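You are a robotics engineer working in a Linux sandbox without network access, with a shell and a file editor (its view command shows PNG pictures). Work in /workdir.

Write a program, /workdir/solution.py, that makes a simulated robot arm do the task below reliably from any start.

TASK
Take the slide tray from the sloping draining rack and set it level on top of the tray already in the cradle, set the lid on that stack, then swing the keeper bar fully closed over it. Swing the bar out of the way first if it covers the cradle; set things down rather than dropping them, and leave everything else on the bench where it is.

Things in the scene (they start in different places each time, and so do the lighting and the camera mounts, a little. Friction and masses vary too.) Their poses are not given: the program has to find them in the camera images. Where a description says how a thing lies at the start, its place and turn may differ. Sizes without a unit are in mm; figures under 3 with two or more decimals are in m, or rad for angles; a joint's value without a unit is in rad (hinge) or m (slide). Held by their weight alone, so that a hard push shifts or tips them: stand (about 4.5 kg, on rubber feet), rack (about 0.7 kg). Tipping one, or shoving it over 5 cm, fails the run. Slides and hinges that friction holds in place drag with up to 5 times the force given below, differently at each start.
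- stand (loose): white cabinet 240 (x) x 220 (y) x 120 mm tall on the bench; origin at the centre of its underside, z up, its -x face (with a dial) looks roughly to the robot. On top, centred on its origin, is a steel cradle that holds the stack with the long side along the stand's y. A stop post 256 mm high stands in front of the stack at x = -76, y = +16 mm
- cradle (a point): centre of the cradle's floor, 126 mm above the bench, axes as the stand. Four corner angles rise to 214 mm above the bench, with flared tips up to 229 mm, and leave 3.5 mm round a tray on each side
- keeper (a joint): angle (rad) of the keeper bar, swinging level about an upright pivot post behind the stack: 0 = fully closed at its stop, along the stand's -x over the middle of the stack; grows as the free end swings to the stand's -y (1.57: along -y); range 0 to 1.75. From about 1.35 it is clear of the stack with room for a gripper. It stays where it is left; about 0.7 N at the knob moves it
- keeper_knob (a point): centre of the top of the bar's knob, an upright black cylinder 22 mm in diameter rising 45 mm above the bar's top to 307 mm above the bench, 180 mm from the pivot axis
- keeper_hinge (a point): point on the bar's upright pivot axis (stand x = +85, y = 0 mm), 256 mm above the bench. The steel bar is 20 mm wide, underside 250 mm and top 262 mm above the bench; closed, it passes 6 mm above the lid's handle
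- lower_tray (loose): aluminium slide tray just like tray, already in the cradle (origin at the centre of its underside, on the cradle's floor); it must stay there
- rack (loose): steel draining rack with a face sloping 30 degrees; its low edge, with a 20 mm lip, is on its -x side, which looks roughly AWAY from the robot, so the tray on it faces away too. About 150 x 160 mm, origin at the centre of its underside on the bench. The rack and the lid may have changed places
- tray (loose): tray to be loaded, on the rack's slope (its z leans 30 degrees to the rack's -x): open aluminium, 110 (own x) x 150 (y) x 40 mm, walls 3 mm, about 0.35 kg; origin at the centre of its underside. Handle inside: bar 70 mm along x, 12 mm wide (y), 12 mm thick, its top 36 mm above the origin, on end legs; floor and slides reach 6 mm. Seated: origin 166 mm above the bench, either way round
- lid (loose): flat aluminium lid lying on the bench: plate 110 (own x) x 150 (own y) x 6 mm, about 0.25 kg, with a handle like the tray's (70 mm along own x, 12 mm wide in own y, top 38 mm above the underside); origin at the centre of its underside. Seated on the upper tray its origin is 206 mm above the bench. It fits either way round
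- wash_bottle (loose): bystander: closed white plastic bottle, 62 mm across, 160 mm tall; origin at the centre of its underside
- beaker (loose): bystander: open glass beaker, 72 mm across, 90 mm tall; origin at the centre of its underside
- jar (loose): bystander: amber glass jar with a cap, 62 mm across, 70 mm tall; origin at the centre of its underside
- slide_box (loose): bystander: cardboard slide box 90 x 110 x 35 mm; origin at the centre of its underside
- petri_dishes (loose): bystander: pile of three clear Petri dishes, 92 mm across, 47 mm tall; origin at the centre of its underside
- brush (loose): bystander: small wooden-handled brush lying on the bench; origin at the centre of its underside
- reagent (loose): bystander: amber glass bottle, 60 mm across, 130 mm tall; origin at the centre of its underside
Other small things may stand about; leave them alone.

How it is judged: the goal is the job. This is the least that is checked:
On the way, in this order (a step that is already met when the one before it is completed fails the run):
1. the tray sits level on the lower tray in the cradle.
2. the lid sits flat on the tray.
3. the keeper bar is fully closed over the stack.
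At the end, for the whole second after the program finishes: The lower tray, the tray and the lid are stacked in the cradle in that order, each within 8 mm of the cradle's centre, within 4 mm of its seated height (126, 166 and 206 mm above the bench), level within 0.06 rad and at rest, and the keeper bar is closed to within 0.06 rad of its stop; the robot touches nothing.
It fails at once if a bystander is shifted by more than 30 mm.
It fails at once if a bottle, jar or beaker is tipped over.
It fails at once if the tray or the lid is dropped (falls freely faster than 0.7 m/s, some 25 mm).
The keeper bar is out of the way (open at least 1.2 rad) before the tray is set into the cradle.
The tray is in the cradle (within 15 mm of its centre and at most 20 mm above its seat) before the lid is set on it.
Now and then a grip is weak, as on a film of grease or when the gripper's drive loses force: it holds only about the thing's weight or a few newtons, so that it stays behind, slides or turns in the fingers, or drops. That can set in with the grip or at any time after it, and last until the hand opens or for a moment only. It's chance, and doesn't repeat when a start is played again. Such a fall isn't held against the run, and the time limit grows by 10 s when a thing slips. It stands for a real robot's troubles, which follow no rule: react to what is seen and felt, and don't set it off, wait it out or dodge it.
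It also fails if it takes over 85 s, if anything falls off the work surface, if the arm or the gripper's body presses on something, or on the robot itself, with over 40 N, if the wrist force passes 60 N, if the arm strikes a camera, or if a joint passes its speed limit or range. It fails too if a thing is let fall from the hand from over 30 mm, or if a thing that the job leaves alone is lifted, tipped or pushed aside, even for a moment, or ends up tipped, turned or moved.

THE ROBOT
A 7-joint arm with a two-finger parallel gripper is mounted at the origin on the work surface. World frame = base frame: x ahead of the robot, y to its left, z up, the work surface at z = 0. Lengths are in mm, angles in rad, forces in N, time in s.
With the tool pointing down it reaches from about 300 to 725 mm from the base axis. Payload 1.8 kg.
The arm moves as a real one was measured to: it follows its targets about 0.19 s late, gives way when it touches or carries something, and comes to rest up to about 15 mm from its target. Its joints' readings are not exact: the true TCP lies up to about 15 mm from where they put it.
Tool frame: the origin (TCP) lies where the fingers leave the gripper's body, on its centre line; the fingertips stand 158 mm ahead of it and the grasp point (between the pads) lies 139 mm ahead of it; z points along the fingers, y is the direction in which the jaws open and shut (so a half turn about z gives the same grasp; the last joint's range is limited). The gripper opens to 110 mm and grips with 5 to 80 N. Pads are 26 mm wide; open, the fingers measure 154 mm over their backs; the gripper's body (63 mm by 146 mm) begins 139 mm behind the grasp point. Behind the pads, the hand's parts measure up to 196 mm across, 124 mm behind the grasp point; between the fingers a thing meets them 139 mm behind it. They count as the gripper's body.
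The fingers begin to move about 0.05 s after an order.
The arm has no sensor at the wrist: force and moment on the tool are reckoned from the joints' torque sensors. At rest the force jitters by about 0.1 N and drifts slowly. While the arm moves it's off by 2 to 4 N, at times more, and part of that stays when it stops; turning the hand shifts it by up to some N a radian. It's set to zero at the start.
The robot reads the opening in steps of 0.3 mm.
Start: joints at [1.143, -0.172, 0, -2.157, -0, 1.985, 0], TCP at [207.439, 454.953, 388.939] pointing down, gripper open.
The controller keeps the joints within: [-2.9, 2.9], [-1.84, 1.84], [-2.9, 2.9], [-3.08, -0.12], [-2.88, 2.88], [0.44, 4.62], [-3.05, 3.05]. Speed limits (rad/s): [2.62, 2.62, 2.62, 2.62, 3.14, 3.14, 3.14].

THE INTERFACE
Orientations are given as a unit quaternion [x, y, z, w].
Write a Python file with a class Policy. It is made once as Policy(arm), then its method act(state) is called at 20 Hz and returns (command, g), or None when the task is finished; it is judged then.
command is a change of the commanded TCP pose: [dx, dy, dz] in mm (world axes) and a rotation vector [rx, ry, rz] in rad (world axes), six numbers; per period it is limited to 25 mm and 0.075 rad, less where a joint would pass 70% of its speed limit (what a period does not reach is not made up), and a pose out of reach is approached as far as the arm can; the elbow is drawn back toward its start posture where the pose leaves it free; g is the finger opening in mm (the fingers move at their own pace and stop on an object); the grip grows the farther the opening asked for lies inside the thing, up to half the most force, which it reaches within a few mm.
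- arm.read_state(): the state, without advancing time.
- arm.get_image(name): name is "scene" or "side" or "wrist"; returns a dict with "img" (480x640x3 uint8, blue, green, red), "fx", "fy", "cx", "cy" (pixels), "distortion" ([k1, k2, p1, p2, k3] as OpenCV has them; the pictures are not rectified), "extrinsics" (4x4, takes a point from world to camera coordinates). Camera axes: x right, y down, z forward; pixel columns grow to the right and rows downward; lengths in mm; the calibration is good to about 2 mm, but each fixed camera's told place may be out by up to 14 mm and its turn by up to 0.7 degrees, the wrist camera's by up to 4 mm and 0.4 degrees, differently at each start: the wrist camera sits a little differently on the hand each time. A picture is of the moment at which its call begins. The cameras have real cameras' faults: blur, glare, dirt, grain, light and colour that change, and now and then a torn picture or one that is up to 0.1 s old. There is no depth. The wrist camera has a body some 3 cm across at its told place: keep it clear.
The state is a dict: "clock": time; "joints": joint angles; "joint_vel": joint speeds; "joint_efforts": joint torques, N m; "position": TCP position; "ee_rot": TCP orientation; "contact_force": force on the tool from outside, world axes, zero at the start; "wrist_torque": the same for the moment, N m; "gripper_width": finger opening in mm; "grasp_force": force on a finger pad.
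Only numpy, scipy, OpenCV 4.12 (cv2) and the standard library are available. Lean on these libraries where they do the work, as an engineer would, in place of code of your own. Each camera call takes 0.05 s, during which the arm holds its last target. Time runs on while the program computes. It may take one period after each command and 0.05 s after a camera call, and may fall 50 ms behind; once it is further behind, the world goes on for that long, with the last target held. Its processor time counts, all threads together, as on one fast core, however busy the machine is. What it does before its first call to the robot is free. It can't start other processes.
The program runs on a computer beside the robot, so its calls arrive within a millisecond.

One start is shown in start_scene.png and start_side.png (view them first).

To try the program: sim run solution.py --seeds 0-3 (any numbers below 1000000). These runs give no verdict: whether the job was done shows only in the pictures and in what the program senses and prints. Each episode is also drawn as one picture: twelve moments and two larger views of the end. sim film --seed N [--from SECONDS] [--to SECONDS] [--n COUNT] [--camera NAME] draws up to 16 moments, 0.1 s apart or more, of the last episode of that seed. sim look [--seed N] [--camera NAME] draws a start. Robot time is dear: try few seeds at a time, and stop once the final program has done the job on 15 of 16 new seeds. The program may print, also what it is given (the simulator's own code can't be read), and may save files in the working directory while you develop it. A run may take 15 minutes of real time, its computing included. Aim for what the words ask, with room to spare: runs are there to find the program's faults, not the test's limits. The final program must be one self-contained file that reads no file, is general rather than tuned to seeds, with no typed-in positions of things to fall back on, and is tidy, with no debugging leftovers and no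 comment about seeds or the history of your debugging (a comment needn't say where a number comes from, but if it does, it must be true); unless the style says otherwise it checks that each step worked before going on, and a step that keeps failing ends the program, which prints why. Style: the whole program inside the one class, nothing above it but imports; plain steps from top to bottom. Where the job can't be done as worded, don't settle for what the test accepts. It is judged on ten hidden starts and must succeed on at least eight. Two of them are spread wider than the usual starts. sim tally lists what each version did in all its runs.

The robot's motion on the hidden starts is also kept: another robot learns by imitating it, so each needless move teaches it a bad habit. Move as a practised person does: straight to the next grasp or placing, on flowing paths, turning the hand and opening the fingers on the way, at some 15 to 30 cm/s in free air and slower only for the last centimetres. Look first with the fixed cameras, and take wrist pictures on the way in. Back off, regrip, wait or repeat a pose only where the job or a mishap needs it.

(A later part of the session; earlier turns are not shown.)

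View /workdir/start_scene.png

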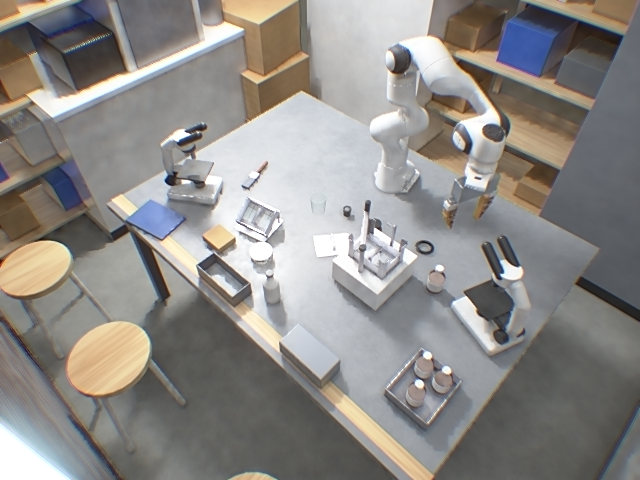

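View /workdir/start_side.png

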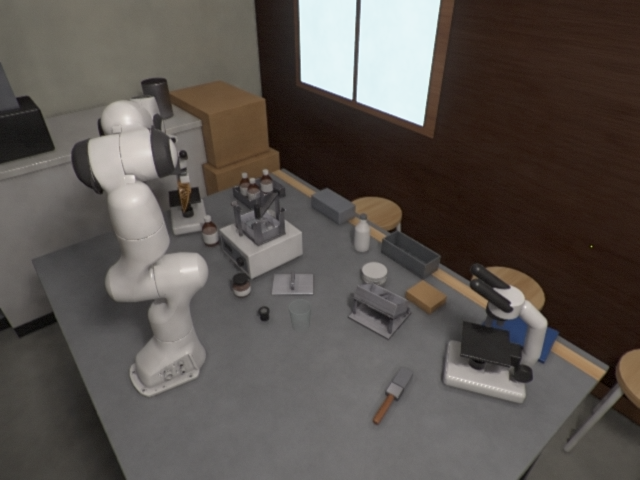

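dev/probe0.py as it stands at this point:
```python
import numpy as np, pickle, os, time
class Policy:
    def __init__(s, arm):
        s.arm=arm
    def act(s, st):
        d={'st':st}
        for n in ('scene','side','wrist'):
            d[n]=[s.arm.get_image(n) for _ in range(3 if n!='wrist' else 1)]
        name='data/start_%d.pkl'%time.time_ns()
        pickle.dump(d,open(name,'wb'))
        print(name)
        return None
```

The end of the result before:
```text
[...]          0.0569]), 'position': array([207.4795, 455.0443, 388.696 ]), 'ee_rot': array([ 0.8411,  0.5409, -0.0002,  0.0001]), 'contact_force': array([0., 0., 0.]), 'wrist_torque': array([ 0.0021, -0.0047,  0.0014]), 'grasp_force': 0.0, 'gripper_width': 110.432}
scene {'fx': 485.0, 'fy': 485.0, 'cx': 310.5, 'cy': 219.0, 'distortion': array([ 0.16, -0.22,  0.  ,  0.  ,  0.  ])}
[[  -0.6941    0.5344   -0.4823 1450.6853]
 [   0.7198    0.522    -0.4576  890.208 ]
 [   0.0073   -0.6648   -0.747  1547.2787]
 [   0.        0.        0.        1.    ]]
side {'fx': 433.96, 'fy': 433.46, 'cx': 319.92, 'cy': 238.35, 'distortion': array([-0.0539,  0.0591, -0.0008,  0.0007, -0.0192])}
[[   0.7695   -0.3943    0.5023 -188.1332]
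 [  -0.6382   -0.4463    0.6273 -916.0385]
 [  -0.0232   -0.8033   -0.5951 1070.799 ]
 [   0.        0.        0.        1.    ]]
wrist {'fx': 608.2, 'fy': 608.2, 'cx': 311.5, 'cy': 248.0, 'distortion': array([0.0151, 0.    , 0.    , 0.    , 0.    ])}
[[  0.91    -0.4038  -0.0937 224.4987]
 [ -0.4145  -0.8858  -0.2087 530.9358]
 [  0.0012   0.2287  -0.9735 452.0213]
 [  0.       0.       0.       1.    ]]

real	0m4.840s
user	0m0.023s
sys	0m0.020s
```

```bash
cd /workdir; sim run dev/probe0.py --seeds 2-23 | grep -c ran; i=0; for f in $(ls data/start_1*.pkl | sort); do mv $f data/s$i.pkl; i=$((i+1)); done; ls data
cat > dev/util.py <<'E'
import numpy as np, cv2, pickle
from scipy.spatial.transform import Rotation as Ro
np.set_printoptions(suppress=True,precision=3,linewidth=160)
def K(c): return np.array([[c['fx'],0,c['cx']],[0,c['fy'],c['cy']],[0,0,1.]])
def proj(c,P):
    E=np.array(c['extrinsics']); Q=P@E[:3,:3].T+E[:3,3]
    x=Q[...,0]/Q[...,2]; y=Q[...,1]/Q[...,2]; r=x*x+y*y; k1,k2,p1,p2,k3=c['distortion']
    d=1+r*(k1+r*(k2+r*k3))
    return np.stack([c['fx']*(x*d+2*p1*x*y+p2*(r+2*x*x))+c['cx'],c['fy']*(y*d+p1*(r+2*y*y)+2*p2*x*y)+c['cy']],-1)
def ortho(c,img,z,x0=200,x1=850,y0=-550,y1=500,res=2):
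    Y,X=np.meshgrid(np.arange(y0,y1,res),np.arange(x0,x1,res))
    uv=proj(c,np.stack([X,Y,0*X+z],-1).astype(float)).astype(np.float32)
    return cv2.remap(img,uv[...,0],uv[...,1],cv2.INTER_CUBIC)
def ray(c,uv):
    n=cv2.undistortPoints(np.array(uv,float).reshape(-1,1,2),K(c),np.array(c['distortion'])).reshape(-1,2)
    T=np.linalg.inv(c['extrinsics']); return T[:3,3],np.c_[n,np.ones(len(n))]@T[:3,:3].T
def back(c,uv,z):
    o,d=ray(c,uv); return o+d*((z-o[2])/d[:,2:3])
def load(f): return pickle.load(open(f,'rb'))
E
python3 -c "
import sys;sys.path.insert(0,'dev')
from util import *
for cam in ('scene','side'):
  R=[]
  for s in range(24):
    d=load(f'data/s{s}.pkl'); im=np.mean([c['img'] for c in d[cam]],0).astype(np.uint8)
    o=ortho(d[cam][0],im,0,res=2.2); cv2.putText(o,str(s),(5,20),0,.7,(0,0,255),2);R.append(o)
  cv2.imwrite(cam+'.png',np.vstack([np.hstack(R[k:k+4]) for k in range(0,24,4)]))
"
```

View /workdir/scene.png

View /workdir/side.png

```text
22
s0.pkl
s1.pkl
s10.pkl
s11.pkl
s12.pkl
s13.pkl
s14.pkl
s15.pkl
s16.pkl
s17.pkl
s18.pkl
s19.pkl
s2.pkl
s20.pkl
s21.pkl
s22.pkl
s23.pkl
s3.pkl
s4.pkl
s5.pkl
s6.pkl
s7.pkl
s8.pkl
s9.pkl
```

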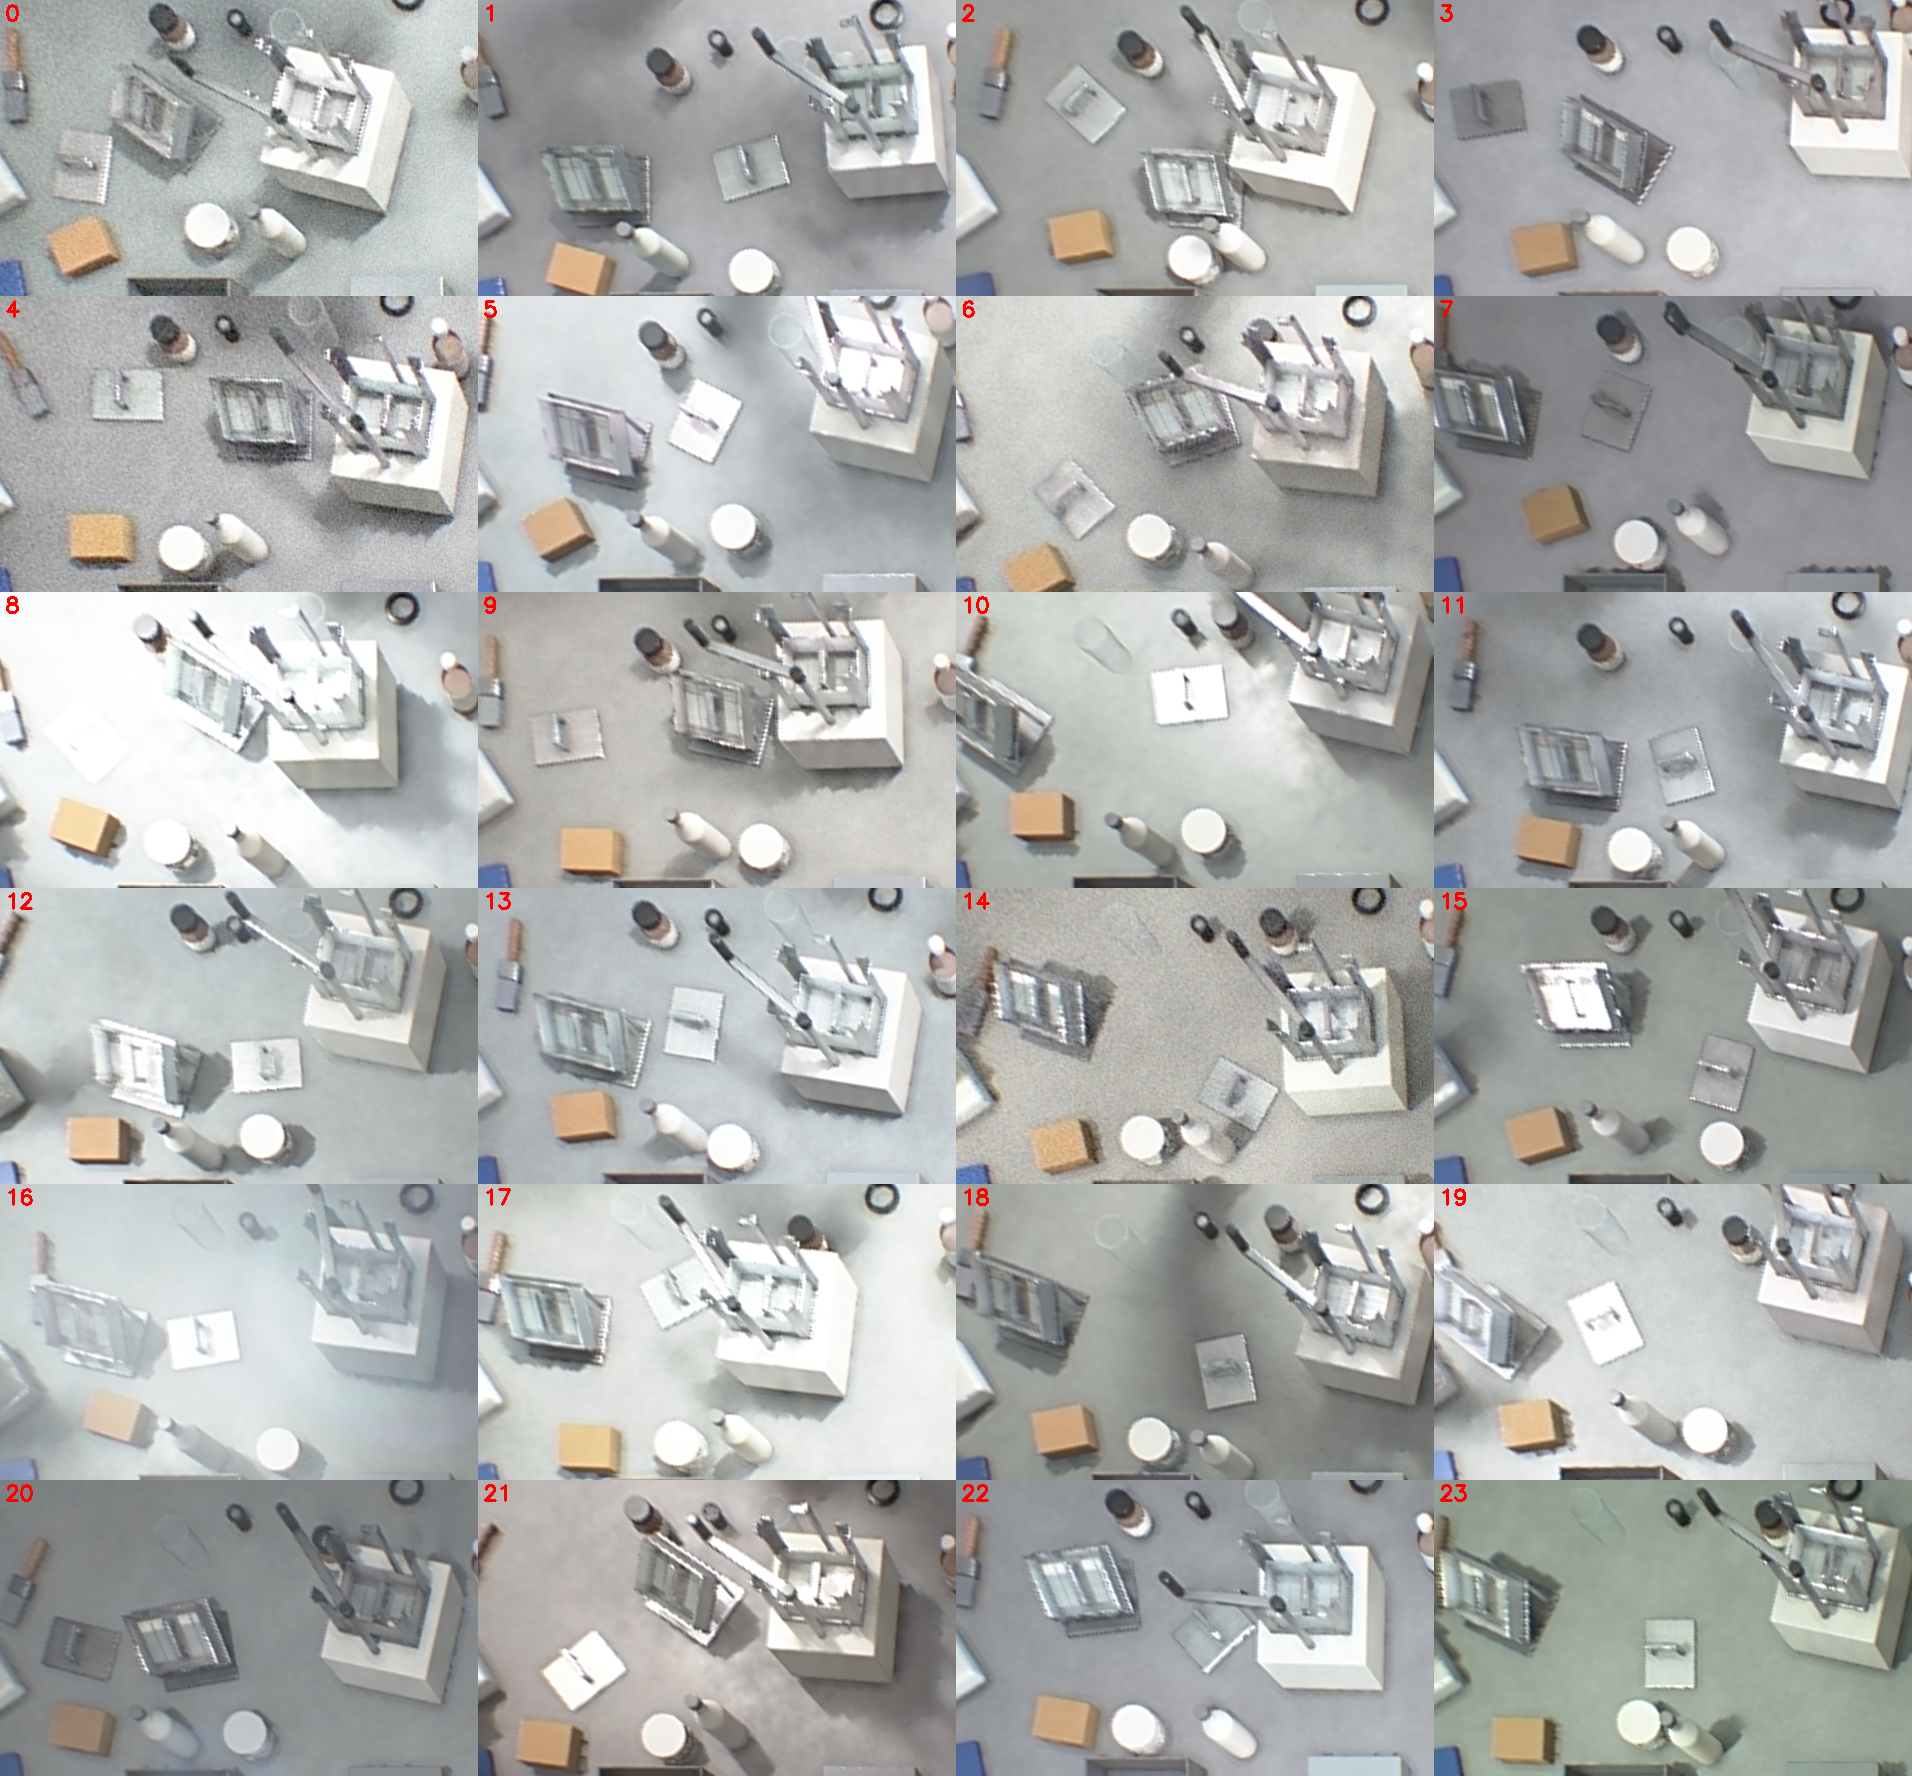

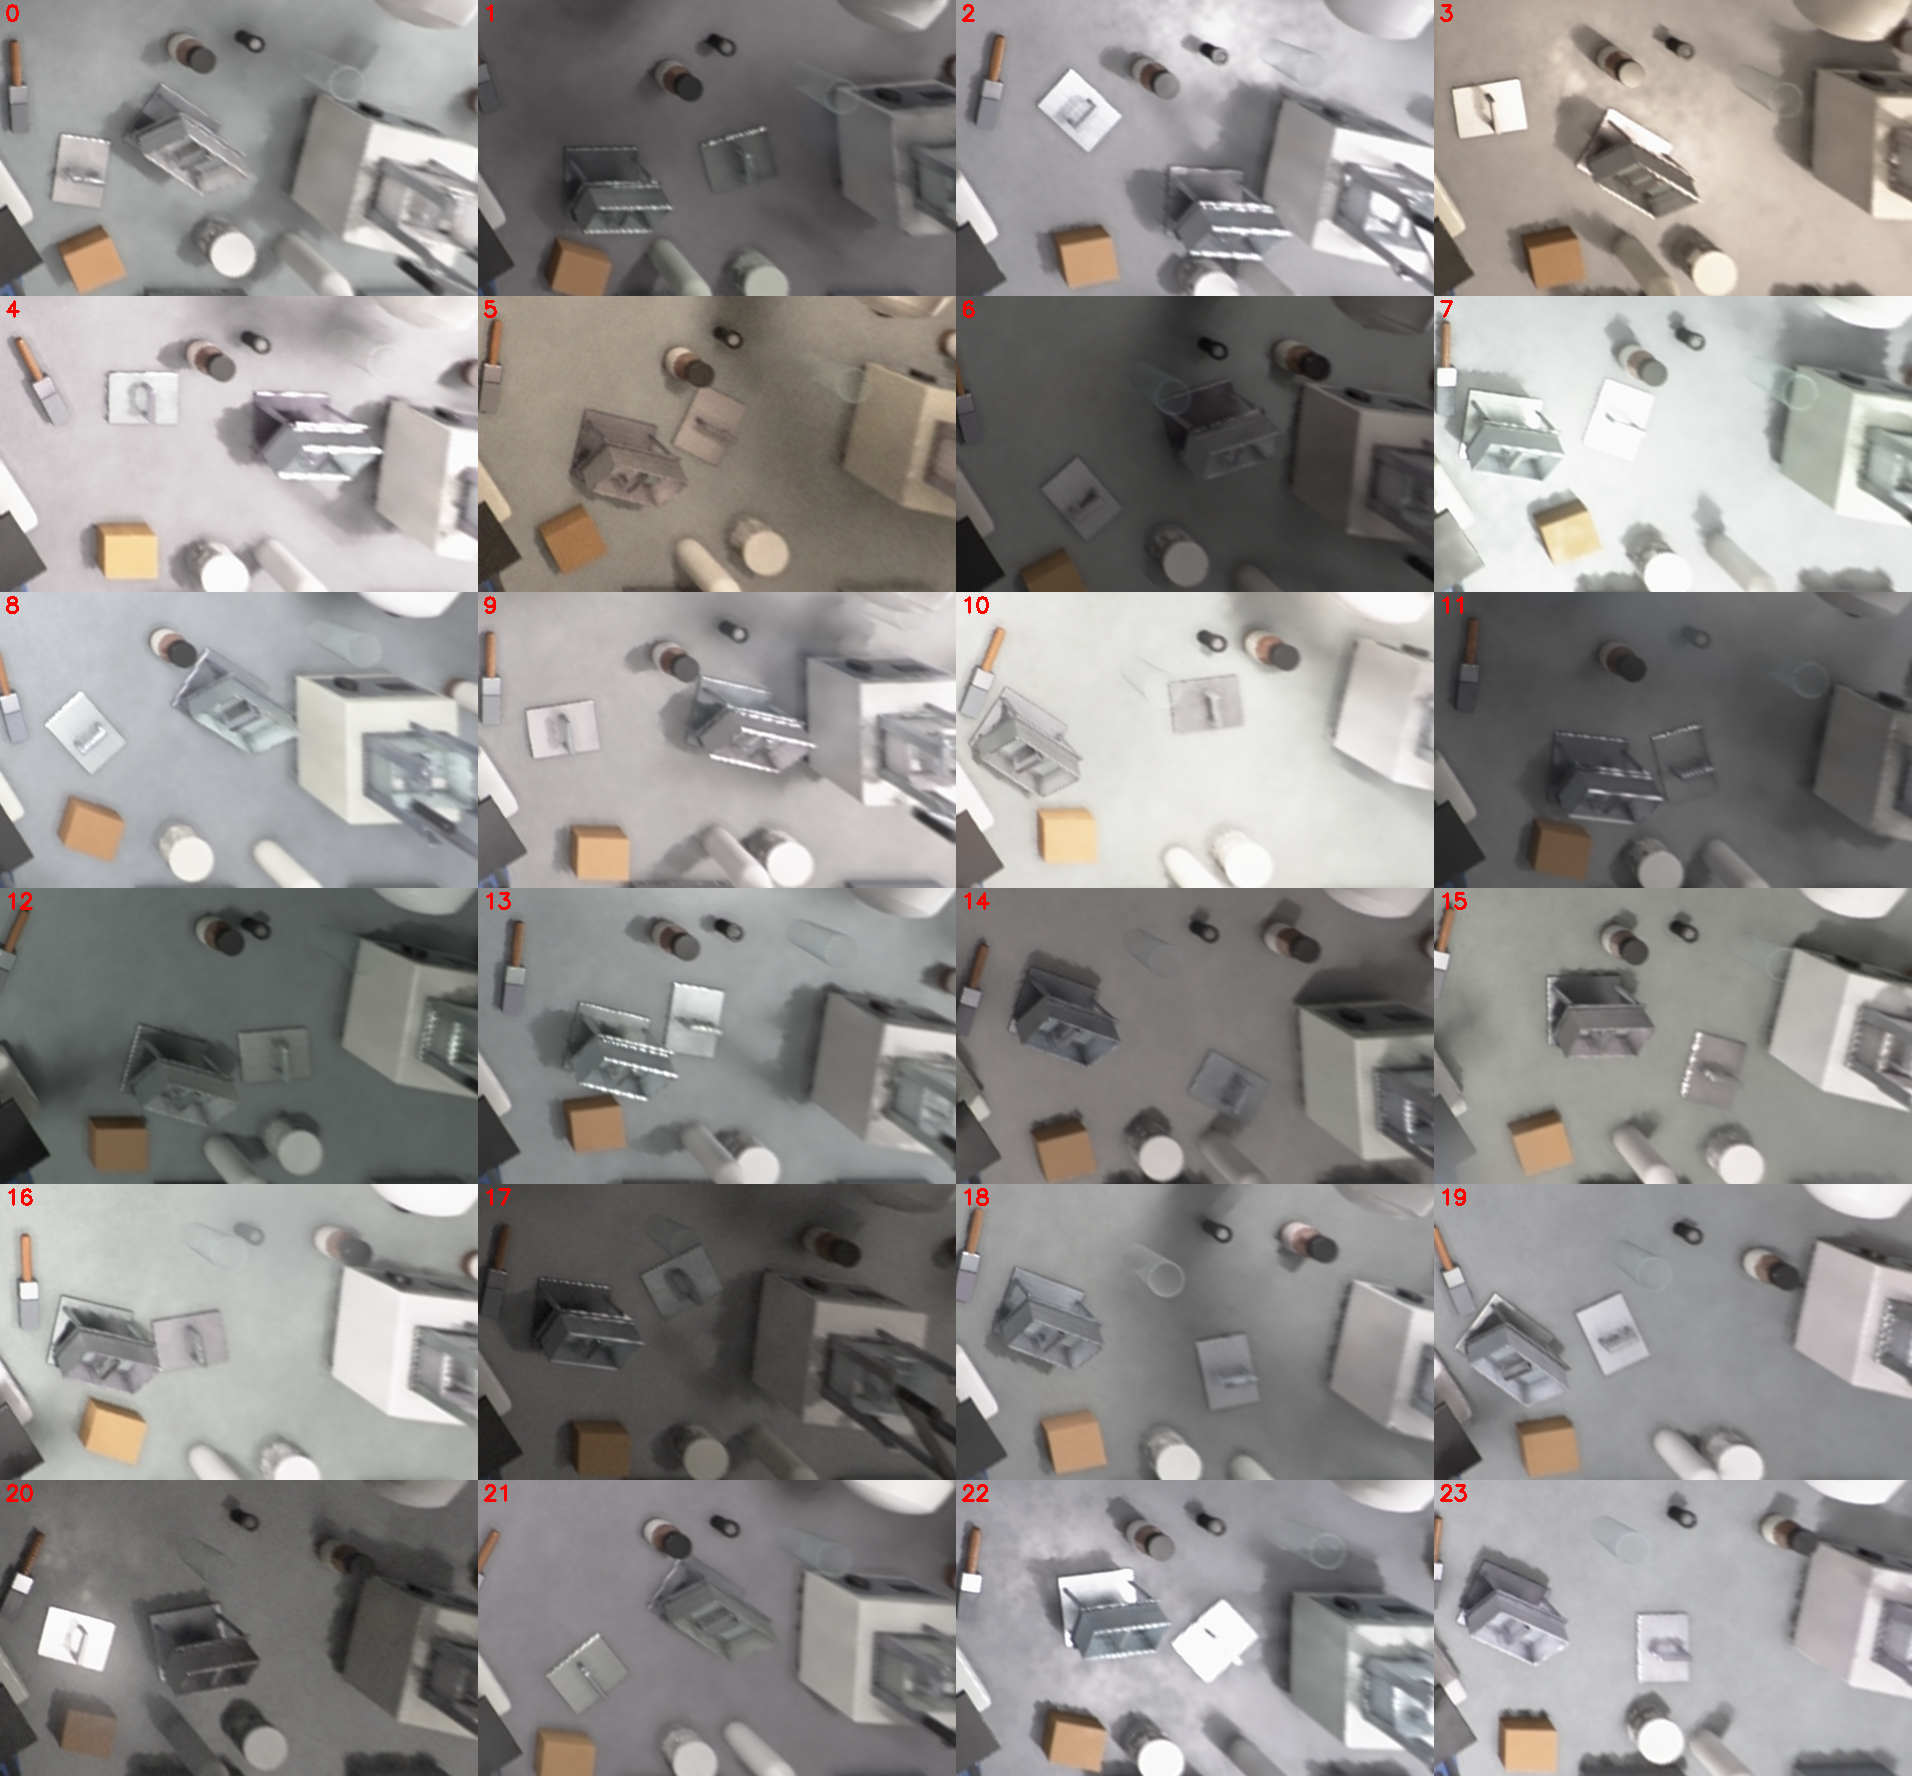

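```bash
cd /workdir; cat > dev/survey.py <<'E'
import numpy as np, pickle
from scipy.spatial.transform import Rotation as Ro
class Policy:
    def __init__(s, arm):
        s.arm=arm; s.g=s.run(); s.log=[]; s.im=[]; s.w=110
    def act(s, st):
        s.st=st
        return next(s.g,None)
    def R(s,yaw,tilt=0,roll=0): return Ro.from_euler('ZYX',[yaw,tilt,np.pi+roll])
    def go(s,p,R,v=200,wait=16,shots=0):
        p=np.array(p,float);p0=s.p.copy();R0=s.Rc;rv=(R*R0.inv()).as_rotvec()
        n=int(max(np.linalg.norm(p-p0)/v,np.linalg.norm(rv)/.7,.4)*20)
        for i in range(1,n+wait+1):
            u=min(i/n,1);u=u*u*(3-2*u)
            q=p0+u*(p-p0);Q=Ro.from_rotvec(u*rv)*R0
            c=np.r_[q-s.p,(Q*s.Rc.inv()).as_rotvec()];s.p=q;s.Rc=Q
            s.log.append((s.st,q,Q.as_quat()))
            if shots and i%4==0: s.snap('mv')
            yield c,s.w
        s.snap('still')
    def snap(s,t):
        st=s.arm.read_state();c=s.arm.get_image('wrist');c['st']=st;c['tag']=t;s.im.append(c)
    def run(s):
        s.p=np.array(s.st['position']);s.Rc=Ro.from_quat(s.st['ee_rot'])
        s.snap('still')
        yield from s.go([400,400,540],s.R(.3,-.3))
        yield from s.go([560,290,530],s.R(0),shots=1)
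        yield from s.go([600,290,480],s.R(0))
        yield from s.go([380,290,470],s.R(0,-.55))
        yield from s.go([560,120,490],s.R(0,0,.45))
        yield from s.go([500,-73,400],s.R(0),shots=1)
        s.w=50
        yield from s.go([500,-73,260],s.R(0))
        yield from s.go([420,-73,260],s.R(0,-.4))
        yield from s.go([550,-264,400],s.R(0))
        s.w=12
        yield from s.go([650,-275,300],s.R(-.15,.4))
        s.w=30
        yield from s.go([550,-100,290],s.R(0,0,-.6))
        s.w=70
        yield from s.go([380,-240,300],s.R(-.15,-.65))
        pickle.dump((s.log,s.im),open('data/survey.pkl','wb'))
E
sim run dev/survey.py --seeds 13; python3 -c "
import sys;sys.path.insert(0,'dev')
from util import *
log,im=load('data/survey.pkl')
S=[c['img'] for c in im if c['tag']=='still'][1:]
cv2.imwrite('m.png',np.vstack([np.hstack(S[k:k+3]) for k in range(0,12,3)]))
for st,p,q in log[::4]: print(round(st['clock'],2),p,st['position']-p,(Ro.from_quat(st['ee_rot'])*Ro.from_quat(q).inv()).as_rotvec(),st['contact_force'],st['gripper_width'])
"
```

View /workdir/m.png

```text
seed 13: ran (23.95 s)
  peaks (forces smoothed over 0.04 s; joint_speed as a share of its limit): {'wrist_N': 8.01, 'joint_speed': 0.58}
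seed 13 drawn, picture: /workdir/pics/film_25_13.png
1 run
0.0 [208.377 454.788 389.406] [-0.899  0.257 -0.707] [-0.001  0.001  0.004] [0. 0. 0.] 110.432
0.25 [227.5   449.321 404.435] [-19.665   5.562 -15.736] [-0.021  0.024  0.086] [-0.766  0.497  0.191] 109.888
0.45 [264.366 438.78  433.407] [-44.11   12.835 -39.553] [-0.05   0.064  0.186] [-1.556  1.44  -0.749] 109.888
0.65 [309.512 425.872 468.886] [-53.047  16.68  -49.973] [-0.058  0.078  0.24 ] [ 0.193  0.415 -0.808] 109.888
0.85 [353.474 413.303 503.436] [-50.653  14.969 -47.495] [-0.048  0.07   0.246] [0.269 1.574 0.534] 109.888
1.05 [386.791 403.777 529.62 ] [-41.114   8.06  -36.24 ] [-0.03   0.05   0.203] [ 0.317  2.102 -0.804] 109.888
1.25 [400. 400. 540.] [-22.072  -1.423 -16.481] [-0.004  0.022  0.11 ] [ 0.655  2.15  -0.263] 109.888
1.45 [400. 400. 540.] [-4.962 -4.996 -3.517] [0.013 0.004 0.035] [0.871 2.088 0.137] 109.888
1.65 [400. 400. 540.] [-1.895 -2.67  -4.223] [0.014 0.006 0.02 ] [0.836 2.472 0.083] 109.888
1.85 [400. 400. 540.] [-1.888 -1.468 -5.196] [0.013 0.007 0.017] [1.241 2.115 0.133] 109.888
2.05 [400. 400. 540.] [-1.857 -1.52  -4.74 ] [0.013 0.006 0.017] [1.058 2.101 0.031] 109.888
2.3 [418.288 387.427 538.857] [-19.816  10.587  -3.478] [ 0.017 -0.028  0.049] [ 0.696  2.742 -0.184] 109.888
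2.55 [461.21  357.918 536.174] [-50.401  28.247  -1.241] [ 0.013 -0.093  0.095] [0.214 5.28  1.159] 109.888
2.8 [510.85  323.791 533.072] [-60.649  30.269  -0.727] [ 0.009 -0.119  0.09 ] [1.166 3.836 1.279] 109.888
3.05 [549.293 297.361 530.669] [-49.934  19.264  -1.916] [ 0.005 -0.098  0.065] [1.067 3.859 1.396] 109.888
3.3 [560. 290. 530.] [-20.129  -0.291  -4.397] [-0.004 -0.043  0.01 ] [2.921 2.875 0.75 ] 109.888
3.55 [560. 290. 530.] [-1.507 -6.266 -6.607] [-0.011 -0.015 -0.015] [3.137 2.329 1.323] 109.888
3.8 [560. 290. 530.] [-0.967 -2.17  -4.801] [-0.013 -0.013 -0.01 ] [4.016 1.656 0.62 ] 109.888
4.05 [560. 290. 530.] [-1.254 -1.808 -3.401] [-0.01  -0.012 -0.009] [3.855 1.848 0.002] 109.888
4.3 [561.719 290.    527.852] [-2.801 -1.959 -1.438] [-0.007 -0.01  -0.008] [3.987 1.665 0.334] 109.888
4.55 [587.344 290.    495.82 ] [-27.868  -1.959  29.159] [-0.006 -0.007 -0.008] [3.344 2.468 2.17 ] 109.888
4.75 [600. 290. 480.] [-27.072  -4.078  25.129] [-0.014  0.001 -0.014] [1.094 2.979 1.85 ] 109.888
4.95 [600. 290. 480.] [-6.822 -5.559 -5.204] [-0.024  0.011 -0.017] [ 4.018  2.879 -0.226] 109.888
5.15 [600. 290. 480.] [-2.6   -3.843 -9.682] [-0.023  0.012 -0.016] [2.665 2.317 0.455] 109.888
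5.35 [600. 290. 480.] [-2.115 -1.579 -4.691] [-0.015  0.004 -0.013] [2.211 2.562 0.187] 109.888
5.55 [598.678 290.    479.94 ] [-0.663 -1.362 -4.102] [-0.012  0.007 -0.012] [ 2.303  2.294 -0.07 ] 109.888
5.8 [571.074 290.    478.685] [27.025 -0.884 -2.899] [-0.009  0.076 -0.011] [2.418 1.91  0.224] 109.888
6.0 [519.669 290.    476.349] [74.112  3.731 -1.468] [ 0.003  0.152 -0.001] [3.102 2.404 0.987] 109.888
6.2 [460.331 290.    473.651] [105.619  14.124  20.439] [0.016 0.154 0.001] [ 3.28   4.426 -1.066] 109.888
6.4 [408.926 290.    471.315] [102.09   25.497  72.719] [0.057 0.084 0.006] [3.646 2.963 2.337] 109.888
6.6 [381.322 290.    470.06 ] [62.456 24.096 75.312] [0.053 0.039 0.008] [1.106 3.98  3.968] 109.888
6.8 [380. 290. 470.] [13.652 13.111 12.07 ] [-0.007  0.041  0.004] [-0.883  2.467 -3.132] 109.888
7.0 [380. 290. 470.] [ 1.259  5.164 -7.541] [-0.016  0.039  0.004] [ 1.176  2.906 -0.283] 109.888
7.2 [380. 290. 470.] [ 1.157  2.587 -3.313] [-0.009  0.029  0.001] [ 2.088  2.42  -1.035] 109.888
7.4 [380. 290. 470.] [ 1.199  2.194 -2.266] [-0.007  0.027  0.   ] [ 1.963  2.606 -1.141] 109.888
7.65 [387.734 282.695 470.859] [-6.287  9.272 -3.068] [-0.026  0.004 -0.005] [ 1.995  2.677 -1.025] 109.888
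7.85 [417.005 255.051 474.112] [-31.466  32.309  -5.795] [-0.09  -0.08  -0.031] [-0.129  4.983 -0.418] 109.888
8.05 [458.776 215.6   478.753] [-52.049  43.04   -9.89 ] [-0.136 -0.135 -0.052] [-0.042  4.012 -0.293] 109.888
8.25 [503.047 173.789 483.672] [-58.002  39.755  -9.477] [-0.135 -0.161 -0.062] [1.088 3.357 0.747] 109.888
8.45 [539.818 139.061 487.758] [-54.694  28.007  -9.724] [-0.114 -0.137 -0.063] [3.411 2.528 0.561] 109.888
8.65 [559.089 120.861 489.899] [-38.816  11.542  -7.718] [-0.064 -0.08  -0.05 ] [2.582 0.266 0.683] 109.888
8.85 [560. 120. 490.] [-13.637  -5.3    -5.223] [-0.018 -0.021 -0.033] [2.509 0.044 1.663] 109.888
9.05 [560. 120. 490.] [-2.968 -4.791 -6.408] [-0.016 -0.005 -0.022] [3.174 0.681 1.15 ] 109.888
9.25 [560. 120. 490.] [-2.035 -0.845 -5.563] [-0.018 -0.004 -0.015] [2.899 0.195 0.499] 109.888
9.45 [560. 120. 490.] [-2.07  -1.273 -4.511] [-0.018 -0.004 -0.015] [2.771 0.366 0.025] 109.888
9.7 [556.957 110.212 485.436] [0.972 7.878 0.158] [ 0.004 -0.003 -0.016] [3.065 0.506 0.204] 109.888
9.95 [545.642  73.816 468.464] [12.66  38.143 16.262] [ 0.085 -0.003 -0.018] [3.152 3.397 1.989] 109.888
10.2 [530.   23.5 445. ] [25.48  52.894 22.038] [ 0.122  0.008 -0.019] [3.852 3.555 0.871] 109.888
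10.45 [514.358 -26.816 421.536] [26.491 50.312 21.671] [ 0.124  0.025 -0.021] [2.951 4.005 1.829] 109.888
10.7 [503.043 -63.212 404.564] [20.781 35.012 16.12 ] [ 0.095  0.026 -0.025] [4.208 3.265 1.345] 109.888
10.95 [500. -73. 400.] [10.12   8.376  2.706] [ 0.037  0.025 -0.025] [5.151 4.425 1.034] 109.888
11.2 [500. -73. 400.] [ 4.678 -0.835 -3.22 ] [ 0.013  0.024 -0.023] [3.517 3.924 0.584] 109.888
11.45 [500. -73. 400.] [ 4.5    1.505 -2.371] [ 0.01   0.021 -0.019] [3.024 3.474 0.169] 109.888
11.7 [500. -73. 400.] [ 4.323  1.159 -2.206] [ 0.007  0.021 -0.019] [2.804 3.409 0.075] 109.888
11.95 [500.    -73.    397.959] [ 4.096  0.694 -0.099] [ 0.005  0.021 -0.019] [3.141 3.425 0.064] 109.888
12.2 [500.    -73.    359.184] [ 4.09   0.493 37.317] [ 0.002  0.019 -0.018] [2.848 3.53  1.68 ] 65.008
12.4 [500.    -73.    300.816] [ 2.69   0.259 71.825] [-0.001  0.007 -0.017] [2.679 4.047 4.006] 50.31999999999999
12.6 [500.    -73.    262.041] [ 0.592 -0.294 54.621] [-0.01   0.01  -0.013] [4.21  2.407 1.072] 50.048
12.8 [500. -73. 260.] [-1.598 -0.245  5.603] [-0.016  0.023 -0.01 ] [2.486 2.365 0.264] 50.048
13.0 [500. -73. 260.] [-0.988 -0.587 -6.523] [-0.017  0.026 -0.01 ] [2.377 2.667 3.61 ] 50.048
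13.2 [500. -73. 260.] [-0.346 -1.048 -5.523] [-0.017  0.022 -0.01 ] [1.528 2.452 2.906] 50.048
13.4 [500. -73. 260.] [-0.305 -1.086 -5.446] [-0.017  0.021 -0.01 ] [1.715 2.289 2.897] 50.048
13.65 [485.394 -73.    260.   ] [14.366 -1.021 -5.422] [-0.016  0.094 -0.011] [1.495 2.433 2.846] 50.048
13.85 [444.042 -73.    260.   ] [56.448 -2.187 -5.437] [-0.016  0.239 -0.012] [3.313 2.969 1.669] 50.048
14.05 [420. -73. 260.] [56.624 -4.252 -7.795] [-0.011  0.188 -0.011] [2.744 3.004 0.919] 50.048
14.25 [420. -73. 260.] [18.369 -2.66  -7.623] [-0.006  0.061 -0.01 ] [ 1.853  1.619 -0.891] 50.048
14.45 [420. -73. 260.] [ 3.423  0.621 -4.622] [-0.002  0.03  -0.007] [ 3.1    2.862 -2.067] 50.048
14.65 [420. -73. 260.] [ 2.764  0.71  -2.856] [-0.     0.023 -0.007] [ 3.501  3.014 -3.202] 50.048
14.85 [420. -73. 260.] [ 2.789  0.563 -2.808] [ 0.001  0.023 -0.007] [ 3.357  2.759 -3.089] 50.048
15.1 [427.714 -84.334 268.308] [ -4.972  11.674 -11.131] [ 0.001 -0.001 -0.007] [ 3.205  2.985 -2.903] 50.048
15.3 [ 447.475 -113.368  289.589] [-23.259  34.673 -29.352] [-0.002 -0.058 -0.008] [ 2.522  5.421 -3.41 ] 50.048
15.5 [ 474.211 -152.649  318.381] [-38.024  51.844 -37.496] [ 0.003 -0.099 -0.011] [ 1.074  5.158 -1.454] 50.048
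15.7 [ 502.849 -194.725  349.222] [-44.62   57.492 -34.92 ] [ 0.011 -0.125 -0.016] [ 1.186  3.936 -1.182] 50.048
15.9 [ 528.317 -232.142  376.649] [-44.222  53.369 -28.819] [ 0.013 -0.127 -0.018] [2.293 3.989 0.934] 50.048
16.1 [ 545.542 -257.45   395.199] [-35.445  39.921 -19.67 ] [ 0.011 -0.102 -0.019] [ 3.064  2.239 -0.306] 50.048
16.3 [ 550. -264.  400.] [-17.977  17.677  -6.946] [ 0.01  -0.055 -0.02 ] [ 2.726  2.27  -0.04 ] 50.048
16.5 [ 550. -264.  400.] [-5.137  4.017 -2.976] [ 0.007 -0.026 -0.02 ] [3.365 3.403 0.832] 50.048
16.7 [ 550. -264.  400.] [-1.033  2.982 -4.771] [ 0.008 -0.016 -0.017] [3.635 3.187 0.987] 50.048
16.9 [ 550. -264.  400.] [-0.524  3.331 -4.235] [ 0.008 -0.015 -0.015] [3.547 3.125 0.912] 50.048
17.1 [ 551.458 -264.16   398.542] [-2.017  3.044 -2.424] [ 0.008 -0.021 -0.012] [3.769 3.134 0.342] 50.048
17.35 [ 579.155 -267.207  370.845] [-29.846   6.26   24.505] [ 0.    -0.124  0.031] [3.572 3.254 1.571] 16.32
17.55 [ 620.845 -271.793  329.155] [-61.394  11.968  53.303] [ 0.002 -0.209  0.074] [2.162 2.376 4.061] 11.968
17.75 [ 648.542 -274.84   301.458] [-64.085  16.678  34.812] [ 0.028 -0.143  0.059] [5.708 1.264 3.926] 11.968
17.95 [ 650. -275.  300.] [-55.089  16.905 -45.392] [0.074 0.067 0.014] [ 2.438  2.598 11.041] 11.968
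18.15 [ 650. -275.  300.] [-25.611   7.534 -37.4  ] [0.042 0.046 0.015] [ 5.028  1.708 -1.203] 11.968
18.35 [ 650. -275.  300.] [-7.705  3.735  7.487] [ 0.008 -0.036  0.02 ] [4.632 3.762 0.822] 11.968
18.55 [ 650. -275.  300.] [-7.024  2.395 10.767] [ 0.007 -0.04   0.019] [4.222 3.124 0.087] 11.968
18.8 [ 644.461 -265.306  299.446] [-1.712 -7.935  4.191] [ 0.044 -0.012  0.004] [5.003 2.277 0.465] 20.672
19.0 [ 624.074 -229.63   297.407] [ 22.191 -43.703   3.441] [ 0.144  0.041 -0.041] [4.267 1.623 0.465] 29.919999999999998
19.2 [ 596.431 -181.255  294.643] [ 65.824 -78.172  21.933] [ 0.197  0.027 -0.067] [ 3.01   1.053 -3.837] 29.919999999999998
19.4 [ 569.825 -134.694  291.983] [117.06  -81.647 112.401] [ 0.168 -0.118 -0.047] [ 4.468  3.147 -0.636] 29.919999999999998
19.6 [ 552.548 -104.46   290.255] [125.965 -54.085 187.429] [ 0.113 -0.245 -0.02 ] [3.162 4.914 3.672] 29.919999999999998
19.8 [ 550. -100.  290.] [ 93.704 -19.511 149.617] [ 0.04  -0.22  -0.004] [4.288 4.243 5.149] 29.919999999999998
20.0 [ 550. -100.  290.] [31.023 -7.424 25.474] [ 0.029 -0.02  -0.007] [ 2.257  4.603 -8.008] 29.919999999999998
20.2 [ 550. -100.  290.] [  3.757  -6.342 -13.753] [ 0.033  0.04  -0.007] [ 3.371  2.839 -2.757] 29.919999999999998
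20.4 [ 550. -100.  290.] [ 4.6   -6.535 -0.585] [ 0.034  0.016 -0.007] [ 3.965  3.969 -1.451] 29.919999999999998
20.65 [ 546.655 -102.755  290.197] [ 7.719 -3.887  4.767] [ 0.024  0.02  -0.007] [ 4.386  3.692 -2.185] 29.919999999999998
20.85 [ 523.438 -121.875  291.562] [29.61  13.723  1.443] [-0.042  0.106 -0.011] [ 4.638  4.601 -0.899] 68.272
21.05 [ 486.053 -152.662  293.762] [57.576 27.901 -2.441] [-0.112  0.178 -0.014] [ 3.713  5.348 -0.885] 69.904
21.25 [ 443.947 -187.338  296.238] [69.516 24.213 -2.776] [-0.148  0.212 -0.019] [ 3.921  5.17  -0.267] 69.904
21.45 [ 406.562 -218.125  298.438] [60.825 13.301 -0.417] [-0.133  0.206 -0.018] [ 3.585  4.977 -0.299] 69.904
21.65 [ 383.345 -237.245  299.803] [37.342 -4.113  4.161] [-0.1    0.151 -0.021] [ 2.459  3.09  -1.196] 69.904
21.85 [ 380. -240.  300.] [  8.186 -20.07    6.093] [-0.034  0.066 -0.013] [ 2.309  1.914 -0.384] 69.904
22.05 [ 380. -240.  300.] [ -2.266 -16.521   5.69 ] [0.007 0.027 0.004] [ 1.813  1.608 -0.31 ] 69.904
22.25 [ 380. -240.  300.] [ -1.185 -11.272   5.363] [0.018 0.019 0.012] [2.763 1.982 0.562] 69.904
22.45 [ 380. -240.  300.] [ -1.139 -11.243   5.144] [0.022 0.016 0.014] [2.387 1.845 0.685] 69.904
```

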